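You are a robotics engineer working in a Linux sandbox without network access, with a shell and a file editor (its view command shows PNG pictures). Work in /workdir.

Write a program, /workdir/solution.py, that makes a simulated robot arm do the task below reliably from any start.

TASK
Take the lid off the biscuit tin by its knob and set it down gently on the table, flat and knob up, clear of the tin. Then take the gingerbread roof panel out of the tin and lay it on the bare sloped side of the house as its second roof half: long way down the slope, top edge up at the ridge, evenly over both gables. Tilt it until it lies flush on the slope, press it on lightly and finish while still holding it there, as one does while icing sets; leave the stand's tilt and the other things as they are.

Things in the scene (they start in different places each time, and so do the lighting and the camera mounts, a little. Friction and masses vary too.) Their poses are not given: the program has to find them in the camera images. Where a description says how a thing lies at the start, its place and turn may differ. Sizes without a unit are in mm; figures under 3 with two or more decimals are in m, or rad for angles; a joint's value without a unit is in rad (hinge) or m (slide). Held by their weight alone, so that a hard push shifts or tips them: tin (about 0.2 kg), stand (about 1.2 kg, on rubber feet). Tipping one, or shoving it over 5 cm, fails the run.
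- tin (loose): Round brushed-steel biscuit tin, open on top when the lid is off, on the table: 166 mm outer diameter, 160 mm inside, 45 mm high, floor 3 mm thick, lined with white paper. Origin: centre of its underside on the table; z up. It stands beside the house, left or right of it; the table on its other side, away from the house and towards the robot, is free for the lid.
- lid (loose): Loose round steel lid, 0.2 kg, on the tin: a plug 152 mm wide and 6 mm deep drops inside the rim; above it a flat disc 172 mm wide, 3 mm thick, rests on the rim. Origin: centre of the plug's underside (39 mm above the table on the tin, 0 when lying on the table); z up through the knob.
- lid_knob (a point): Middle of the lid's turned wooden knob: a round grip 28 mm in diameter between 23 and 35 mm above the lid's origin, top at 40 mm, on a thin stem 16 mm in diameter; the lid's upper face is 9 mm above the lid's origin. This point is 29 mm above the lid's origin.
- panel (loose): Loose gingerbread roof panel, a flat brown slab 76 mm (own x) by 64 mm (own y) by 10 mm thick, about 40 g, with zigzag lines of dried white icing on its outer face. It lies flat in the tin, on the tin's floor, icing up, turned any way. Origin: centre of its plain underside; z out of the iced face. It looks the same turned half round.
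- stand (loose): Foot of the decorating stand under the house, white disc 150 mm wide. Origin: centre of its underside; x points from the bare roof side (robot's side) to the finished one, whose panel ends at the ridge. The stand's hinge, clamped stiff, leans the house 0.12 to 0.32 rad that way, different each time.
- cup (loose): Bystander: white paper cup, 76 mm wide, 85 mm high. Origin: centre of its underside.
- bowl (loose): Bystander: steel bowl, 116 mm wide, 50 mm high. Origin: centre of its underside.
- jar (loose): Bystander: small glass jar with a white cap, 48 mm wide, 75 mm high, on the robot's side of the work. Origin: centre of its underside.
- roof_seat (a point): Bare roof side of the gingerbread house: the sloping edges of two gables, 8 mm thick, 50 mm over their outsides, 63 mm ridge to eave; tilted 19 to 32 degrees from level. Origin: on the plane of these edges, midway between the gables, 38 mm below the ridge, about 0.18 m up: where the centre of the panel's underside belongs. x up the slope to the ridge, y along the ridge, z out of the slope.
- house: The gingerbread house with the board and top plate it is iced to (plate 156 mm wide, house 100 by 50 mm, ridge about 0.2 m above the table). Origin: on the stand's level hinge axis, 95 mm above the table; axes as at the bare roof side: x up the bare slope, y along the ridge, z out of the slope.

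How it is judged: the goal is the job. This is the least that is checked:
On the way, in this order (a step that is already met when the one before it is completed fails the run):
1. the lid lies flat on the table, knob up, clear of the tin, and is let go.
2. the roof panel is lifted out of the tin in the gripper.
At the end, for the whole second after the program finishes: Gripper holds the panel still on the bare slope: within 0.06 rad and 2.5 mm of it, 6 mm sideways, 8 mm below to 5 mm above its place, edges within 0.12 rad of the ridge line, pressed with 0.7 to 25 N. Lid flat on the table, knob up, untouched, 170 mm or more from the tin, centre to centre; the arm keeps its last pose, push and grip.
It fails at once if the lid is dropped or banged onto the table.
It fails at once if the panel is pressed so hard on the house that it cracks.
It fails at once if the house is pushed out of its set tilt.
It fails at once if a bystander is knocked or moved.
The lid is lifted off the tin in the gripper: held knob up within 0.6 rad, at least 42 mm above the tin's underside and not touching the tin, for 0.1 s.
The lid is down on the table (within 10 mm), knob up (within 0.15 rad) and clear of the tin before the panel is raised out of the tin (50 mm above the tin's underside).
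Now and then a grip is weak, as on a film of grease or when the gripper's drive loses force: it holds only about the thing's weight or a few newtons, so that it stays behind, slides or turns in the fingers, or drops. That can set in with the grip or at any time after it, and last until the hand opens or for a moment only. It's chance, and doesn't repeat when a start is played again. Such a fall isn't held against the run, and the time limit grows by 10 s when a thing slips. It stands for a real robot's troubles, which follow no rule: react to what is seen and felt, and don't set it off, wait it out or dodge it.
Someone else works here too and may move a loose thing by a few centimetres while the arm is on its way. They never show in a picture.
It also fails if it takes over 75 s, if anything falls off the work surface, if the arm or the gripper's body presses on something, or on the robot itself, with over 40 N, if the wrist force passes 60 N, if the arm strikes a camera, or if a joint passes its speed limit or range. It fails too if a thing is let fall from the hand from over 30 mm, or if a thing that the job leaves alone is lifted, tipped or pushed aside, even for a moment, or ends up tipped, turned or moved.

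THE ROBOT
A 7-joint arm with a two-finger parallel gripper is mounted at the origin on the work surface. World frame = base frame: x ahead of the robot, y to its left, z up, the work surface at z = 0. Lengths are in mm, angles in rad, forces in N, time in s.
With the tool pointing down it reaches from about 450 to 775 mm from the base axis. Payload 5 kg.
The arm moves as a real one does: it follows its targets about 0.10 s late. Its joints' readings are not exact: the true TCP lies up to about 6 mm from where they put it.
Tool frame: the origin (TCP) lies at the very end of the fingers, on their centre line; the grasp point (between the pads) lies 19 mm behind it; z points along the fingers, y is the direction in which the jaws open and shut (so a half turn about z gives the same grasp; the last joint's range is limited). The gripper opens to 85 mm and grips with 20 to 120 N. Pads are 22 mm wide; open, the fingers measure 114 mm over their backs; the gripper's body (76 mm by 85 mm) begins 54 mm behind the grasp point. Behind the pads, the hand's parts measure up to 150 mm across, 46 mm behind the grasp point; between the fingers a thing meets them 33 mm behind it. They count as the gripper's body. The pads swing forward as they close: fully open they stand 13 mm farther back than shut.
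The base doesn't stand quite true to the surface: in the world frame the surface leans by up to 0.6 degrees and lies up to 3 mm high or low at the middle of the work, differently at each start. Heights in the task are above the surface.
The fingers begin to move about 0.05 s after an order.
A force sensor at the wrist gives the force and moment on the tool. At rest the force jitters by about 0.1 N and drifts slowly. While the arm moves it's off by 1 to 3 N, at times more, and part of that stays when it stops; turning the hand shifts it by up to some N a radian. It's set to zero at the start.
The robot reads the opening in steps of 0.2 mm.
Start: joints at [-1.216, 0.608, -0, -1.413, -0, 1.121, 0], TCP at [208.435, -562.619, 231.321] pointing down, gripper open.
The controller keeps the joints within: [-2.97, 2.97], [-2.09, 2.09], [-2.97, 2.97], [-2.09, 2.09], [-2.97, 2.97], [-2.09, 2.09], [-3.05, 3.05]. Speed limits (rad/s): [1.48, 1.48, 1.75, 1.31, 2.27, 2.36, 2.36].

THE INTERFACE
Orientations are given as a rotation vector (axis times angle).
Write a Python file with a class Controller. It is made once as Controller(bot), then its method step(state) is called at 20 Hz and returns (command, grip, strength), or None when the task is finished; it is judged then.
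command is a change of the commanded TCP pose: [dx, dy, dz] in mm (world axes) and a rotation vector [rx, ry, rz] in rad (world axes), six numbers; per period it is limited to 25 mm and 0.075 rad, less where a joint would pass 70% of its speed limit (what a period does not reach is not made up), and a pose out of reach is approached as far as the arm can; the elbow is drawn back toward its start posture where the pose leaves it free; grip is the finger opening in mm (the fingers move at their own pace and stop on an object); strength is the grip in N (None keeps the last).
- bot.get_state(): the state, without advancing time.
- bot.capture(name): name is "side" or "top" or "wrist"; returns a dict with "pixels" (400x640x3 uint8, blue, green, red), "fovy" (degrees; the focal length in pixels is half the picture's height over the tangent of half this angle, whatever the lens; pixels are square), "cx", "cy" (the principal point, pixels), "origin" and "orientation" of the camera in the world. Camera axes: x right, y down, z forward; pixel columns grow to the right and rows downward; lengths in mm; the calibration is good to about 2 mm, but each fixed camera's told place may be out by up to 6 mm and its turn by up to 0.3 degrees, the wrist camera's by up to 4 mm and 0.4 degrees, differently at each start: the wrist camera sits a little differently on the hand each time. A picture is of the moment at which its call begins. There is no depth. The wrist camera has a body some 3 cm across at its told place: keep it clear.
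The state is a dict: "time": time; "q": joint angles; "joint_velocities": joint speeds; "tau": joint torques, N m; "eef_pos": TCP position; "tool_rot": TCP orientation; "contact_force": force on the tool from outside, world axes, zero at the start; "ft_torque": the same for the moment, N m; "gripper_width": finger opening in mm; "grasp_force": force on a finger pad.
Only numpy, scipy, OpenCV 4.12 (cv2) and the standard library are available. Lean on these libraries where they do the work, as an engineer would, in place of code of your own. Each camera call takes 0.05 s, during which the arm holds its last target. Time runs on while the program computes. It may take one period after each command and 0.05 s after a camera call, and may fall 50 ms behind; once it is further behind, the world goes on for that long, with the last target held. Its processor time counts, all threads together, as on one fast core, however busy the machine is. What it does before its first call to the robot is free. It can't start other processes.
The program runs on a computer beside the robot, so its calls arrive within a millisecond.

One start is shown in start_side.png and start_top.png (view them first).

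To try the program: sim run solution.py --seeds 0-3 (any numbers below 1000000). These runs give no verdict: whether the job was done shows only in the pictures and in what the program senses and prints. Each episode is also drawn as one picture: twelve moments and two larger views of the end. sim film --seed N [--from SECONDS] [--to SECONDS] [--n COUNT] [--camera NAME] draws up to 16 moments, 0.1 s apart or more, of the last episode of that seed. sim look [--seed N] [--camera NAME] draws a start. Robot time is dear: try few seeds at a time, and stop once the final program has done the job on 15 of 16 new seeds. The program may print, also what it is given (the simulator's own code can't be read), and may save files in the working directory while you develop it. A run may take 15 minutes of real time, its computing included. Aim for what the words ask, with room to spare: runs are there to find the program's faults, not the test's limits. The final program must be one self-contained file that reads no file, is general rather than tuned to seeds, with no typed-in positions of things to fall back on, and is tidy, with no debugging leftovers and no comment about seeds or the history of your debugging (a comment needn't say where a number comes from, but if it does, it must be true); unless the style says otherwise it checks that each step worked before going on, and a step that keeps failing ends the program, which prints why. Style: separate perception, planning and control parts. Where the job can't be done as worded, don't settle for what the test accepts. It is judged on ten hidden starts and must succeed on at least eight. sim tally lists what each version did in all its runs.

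View /workdir/start_side.png

View /workdir/start_top.png

```bash
cd /workdir; ls -la; sim --help; sim run --help; sim look --help; sim film --help; nproc; python3 -c "import cv2,scipy,numpy;print(cv2.__version__,scipy.__version__,numpy.__version__)"
```

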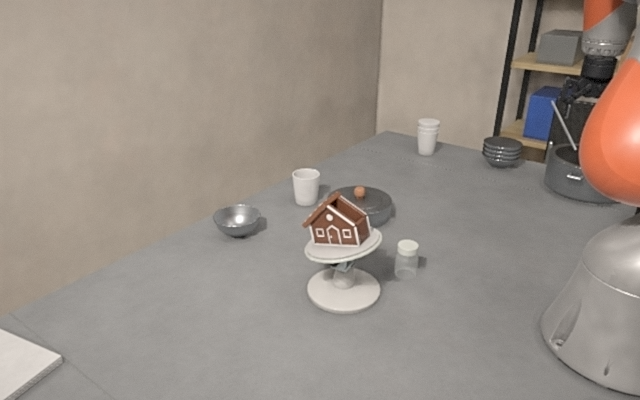

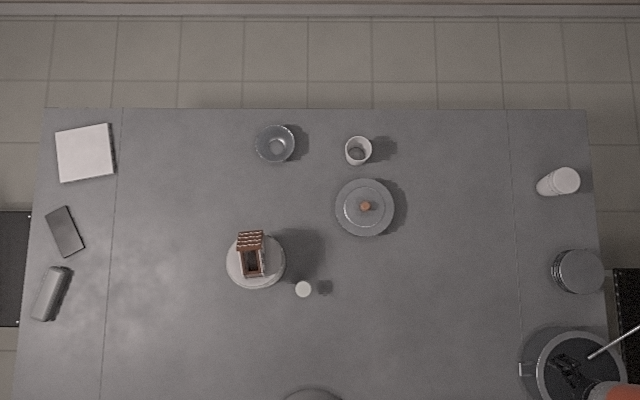

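```text
total 612
drwxr-xr-x  3 agent agent   4096 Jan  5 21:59 .
drwxr-xr-x 23 root  root    4096 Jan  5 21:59 ..
drwxr-xr-x  2 agent agent   4096 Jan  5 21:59 pics
-rw-r--r--  1 agent agent 301461 Jan  1  1970 start_side.png
-rw-r--r--  1 agent agent 307812 Jan  1  1970 start_top.png
usage: sim [-h] {run,look,film,tally} ...

positional arguments:
  {run,look,film,tally}

options:
  -h, --help            show this help message and exit
usage: sim run [-h] [--seeds SEEDS] [--film] program

positional arguments:
  program

options:
  -h, --help     show this help message and exit
  --seeds SEEDS
  --film
usage: sim look [-h] [--seed SEED] [--camera CAMERA]

options:
  -h, --help       show this help message and exit
  --seed SEED
  --camera CAMERA
usage: sim film [-h] [--seed SEED] [--from START] [--to STOP] [--n N]
                [--camera CAMERA]

options:
  -h, --help       show this help message and exit
  --seed SEED
  --from START
  --to STOP
  --n N
  --camera CAMERA
4
4.12.0 1.16.1 2.3.5
```

```bash
cd /workdir; for s in 0 1 2 3 4 5; do sim look --seed $s --camera top; sim look --seed $s --camera side; done; sim look --seed 0 --camera wrist; ls pics; sim tally
```

```text
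picture: /workdir/pics/look_1.png
picture: /workdir/pics/look_2.png
picture: /workdir/pics/look_3.png
picture: /workdir/pics/look_4.png
picture: /workdir/pics/look_5.png
picture: /workdir/pics/look_6.png
picture: /workdir/pics/look_7.png
picture: /workdir/pics/look_8.png
picture: /workdir/pics/look_9.png
picture: /workdir/pics/look_10.png
picture: /workdir/pics/look_11.png
picture: /workdir/pics/look_12.png
picture: /workdir/pics/look_13.png
look_1.png
look_10.png
look_11.png
look_12.png
look_13.png
look_2.png
look_3.png
look_4.png
look_5.png
look_6.png
look_7.png
look_8.png
look_9.png
no runs yet
```

```bash
cd /workdir; mkdir -p dev; cat > dev/tile.py <<'E'
import cv2,sys,numpy as np
def tile(ims,cols):
    h=max(i.shape[0] for i in ims); w=max(i.shape[1] for i in ims)
    rows=-(-len(ims)//cols); o=np.zeros((rows*h,cols*w,3),np.uint8)
    for k,i in enumerate(ims): o[k//cols*h:k//cols*h+i.shape[0],k%cols*w:k%cols*w+i.shape[1]]=i
    return o
if __name__=='__main__':
    cv2.imwrite(sys.argv[1],tile([cv2.imread(f) for f in sys.argv[3:]],int(sys.argv[2])))
E
python3 dev/tile.py dev/a.png 3 pics/look_{1,3,5,7,9,11}.png;python3 dev/tile.py dev/b.png 3 pics/look_{2,4,6,8,10,12,13}.png
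```

View /workdir/dev/a.png

View /workdir/dev/b.png

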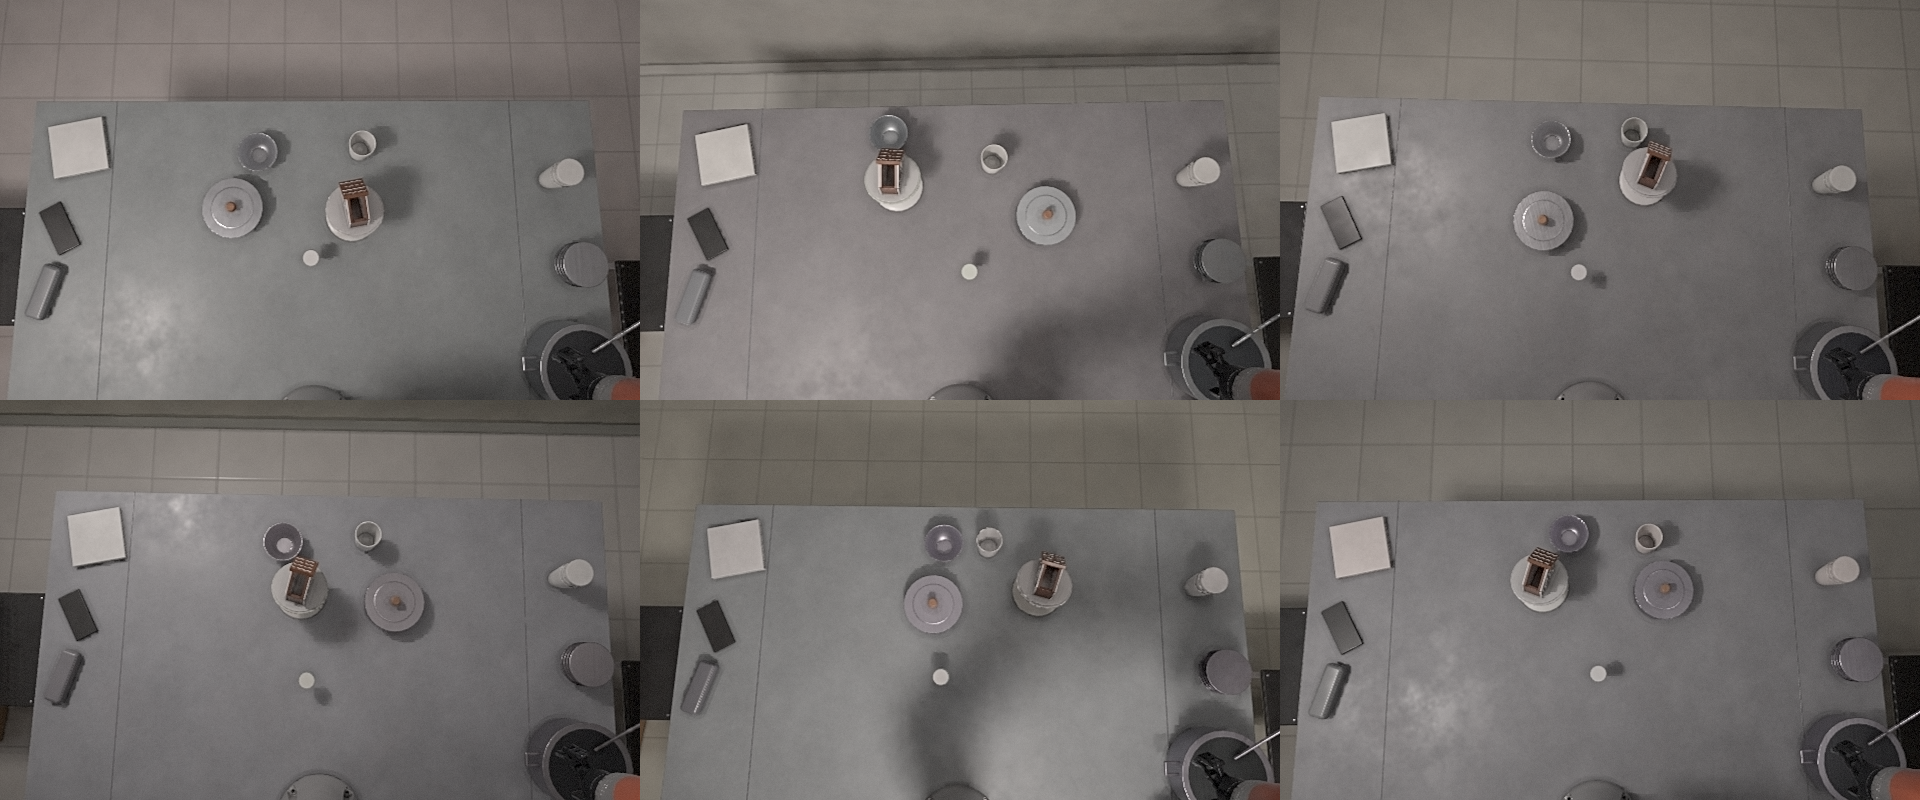

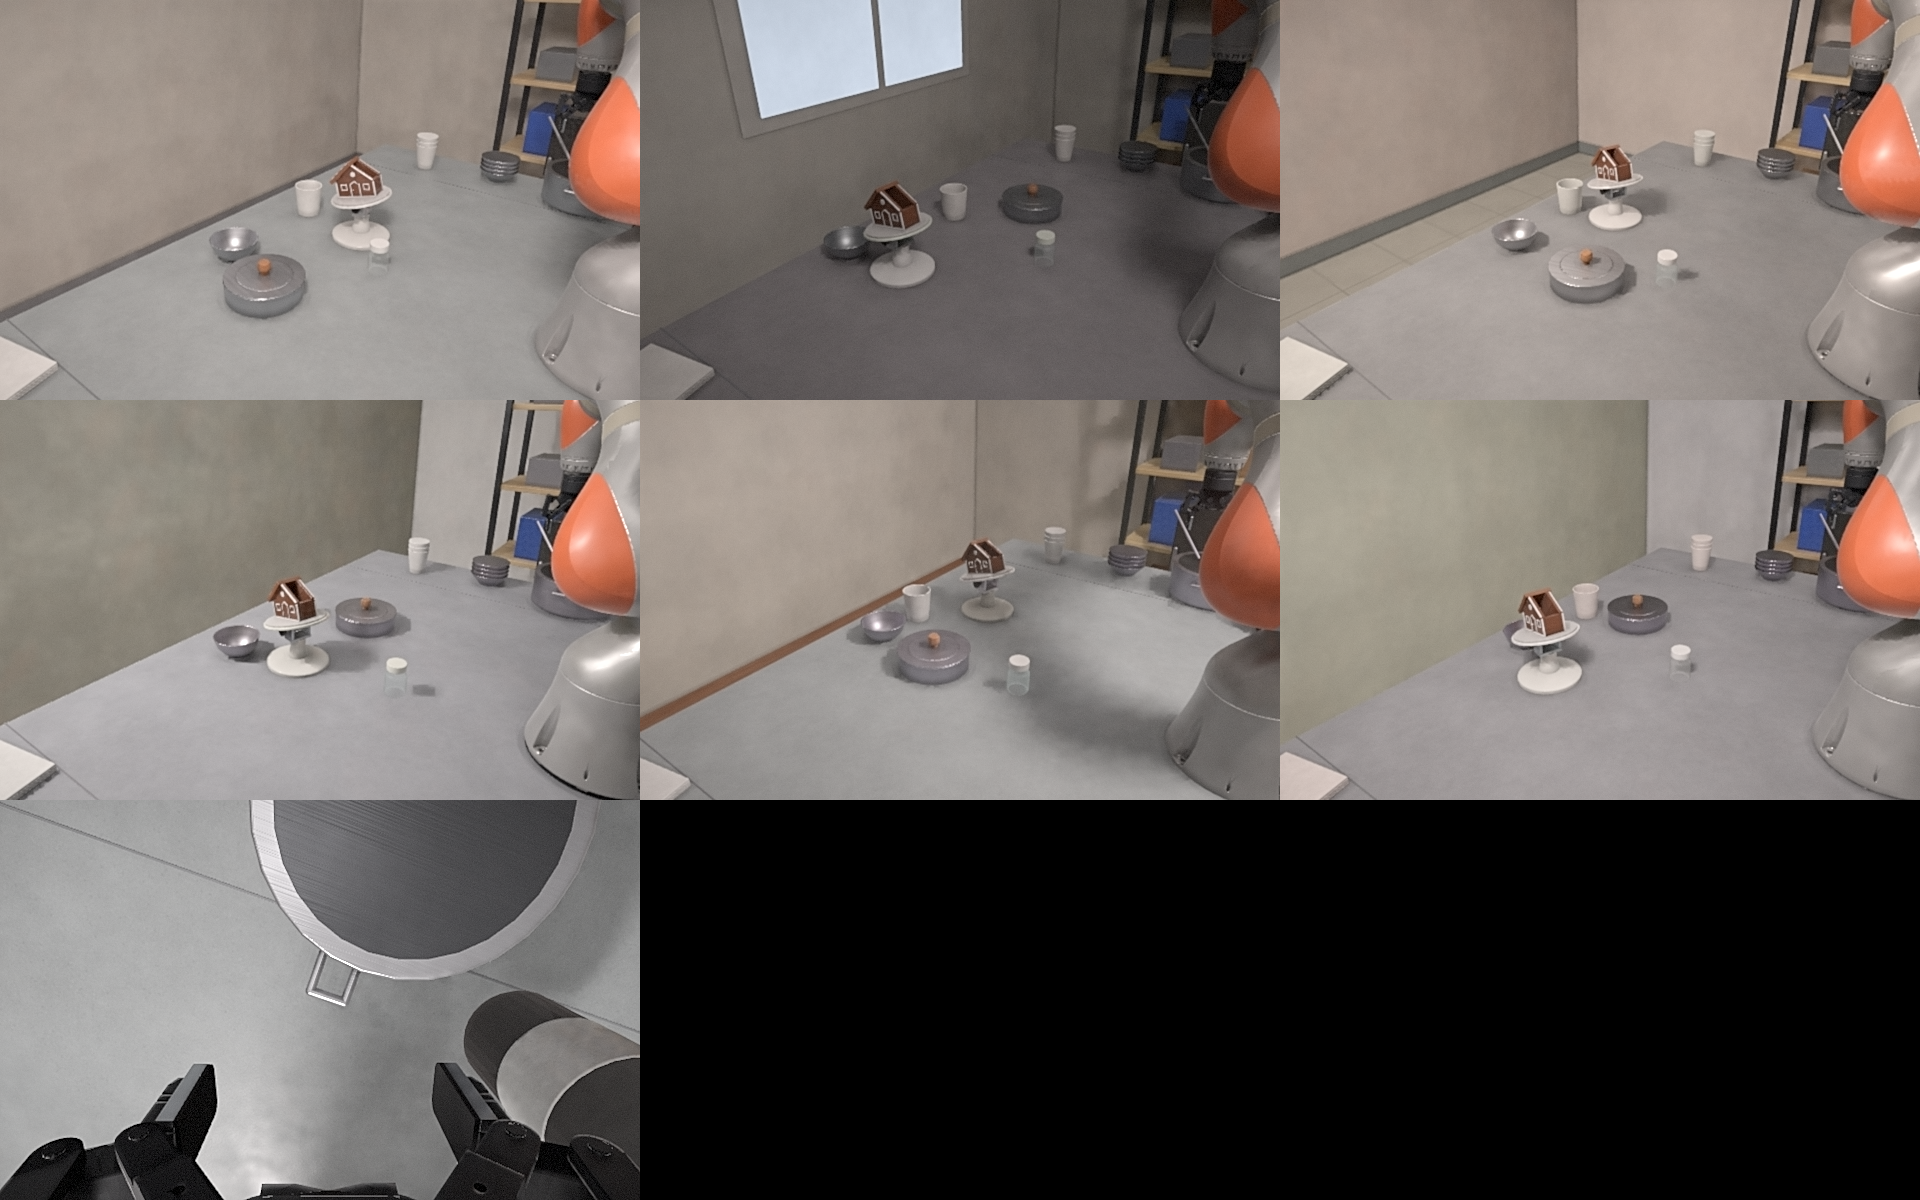

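```bash
cd /workdir; cat > dev/p0.py <<'E'
import numpy as np, pickle, time
from scipy.spatial.transform import Rotation as R
np.set_printoptions(precision=3,suppress=True)
class Controller:
    def __init__(s,bot): s.bot=bot
    def step(s,st):
        print(st)
        d={}
        for n in ['side','top','wrist']:
            c=s.bot.capture(n); d[n]=c
            print(n,{k:v for k,v in c.items() if k!='pixels'})
        Rt=R.from_rotvec(st['tool_rot']); print(Rt.as_matrix())
        print(Rt.inv().apply(np.array(c['origin'])-st['eef_pos'])); print((Rt.inv()*R.from_rotvec(c['orientation'])).as_matrix())
        pickle.dump(d,open('dev/s_%d.pkl'%(time.time()*1000),'wb'))
        return None
E
sim run dev/p0.py --seeds 0-1; ls dev
```

```text
seed 0: ran (1.45 s)
  peaks (forces smoothed over 0.04 s; joint_speed as a share of its limit): {'wrist_N': 0.06, 'joint_speed': 0.0}
  printed:
    {'time': 0.0, 'q': array([-1.216,  0.608,  0.   , -1.413, -0.   ,  1.121,  0.   ]), 'joint_velocities': array([-0.002, -0.001, -0.002, -0.   ,  0.001,  0.004,  0.   ]), 'tau': array([ -0.107, -57.933,  -0.533,  24.034,  -0.652,  -0.021,   0.012]), 'eef_pos': array([ 208.45 , -562.634,  231.33 ]), 'tool_rot': array([ 2.579, -1.795,  0.   ]), 'contact_force': array([0., 0., 0.]), 'ft_torque': array([-0.003, -0.002, -0.005]), 'grasp_force': 0.0, 'gripper_width': 85.32000000000001}
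    side {'fovy': 44.62143870474924, 'cx': 323.1412756345016, 'cy': 198.1125629658282, 'origin': array([  5.958, 845.672, 610.342]), 'orientation': array([-0.767,  2.269, -1.466])}
    top {'fovy': 50.096988903204036, 'cx': 316.9588854934098, 'cy': 195.71957188184064, 'origin': array([ 470.063,  -13.625, 1259.903]), 'orientation': array([-2.135,  2.151, -0.156])}
    wrist {'fovy': 56.73862020655199, 'cx': 321.161136490337, 'cy': 190.09757293724988, 'origin': array([ 235.338, -635.184,  374.387]), 'orientation': array([ 0.539, -3.007, -0.459])}
    [[ 0.347 -0.938  0.   ]
     [-0.938 -0.347 -0.   ]
     [ 0.    -0.    -1.   ]]
    [  77.381   -0.014 -143.053]
    [[-0.    -0.954 -0.299]
     [ 1.     0.    -0.   ]
     [ 0.    -0.299  0.954]]
seed 1: ran (1.45 s)
  peaks (forces smoothed over 0.04 s; joint_speed as a share of its limit): {'wrist_N': 0.02, 'joint_speed': 0.0}
  printed:
    {'time': 0.0, 'q': array([-1.216,  0.608,  0.   , -1.413,  0.   ,  1.121, -0.   ]), 'joint_velocities': array([-0.002, -0.   ,  0.002,  0.002,  0.001,  0.002,  0.001]), 'tau': array([  0.464, -58.02 ,  -0.258,  24.008,  -0.615,  -0.008,   0.012]), 'eef_pos': array([ 208.437, -562.606,  231.31 ]), 'tool_rot': array([-2.579,  1.795,  0.   ]), 'contact_force': array([0., 0., 0.]), 'ft_torque': array([ 0.005, -0.01 ,  0.003]), 'grasp_force': 0.0, 'gripper_width': 85.32000000000001}
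    side {'fovy': 44.62143870474924, 'cx': 323.1412756345016, 'cy': 198.1125629658282, 'origin': array([ 10.552, 863.724, 621.824]), 'orientation': array([-0.725,  2.284, -1.448])}
    top {'fovy': 50.096988903204036, 'cx': 316.9588854934098, 'cy': 195.71957188184064, 'origin': array([ 462.934,    4.661, 1279.63 ]), 'orientation': array([-2.122,  2.165, -0.158])}
    wrist {'fovy': 56.73862020655199, 'cx': 321.161136490337, 'cy': 190.09757293724988, 'origin': array([ 235.336, -635.185,  374.388]), 'orientation': array([ 0.539, -3.007, -0.459])}
    [[ 0.347 -0.938 -0.   ]
     [-0.938 -0.347  0.   ]
     [-0.    -0.    -1.   ]]
    [  77.397   -0.009 -143.082]
    [[-0.    -0.954 -0.298]
     [ 1.     0.    -0.   ]
     [ 0.    -0.298  0.954]]
2 run
a.png
b.png
p0.py
s_1799186391074.pkl
s_1799186391136.pkl
tile.py
```

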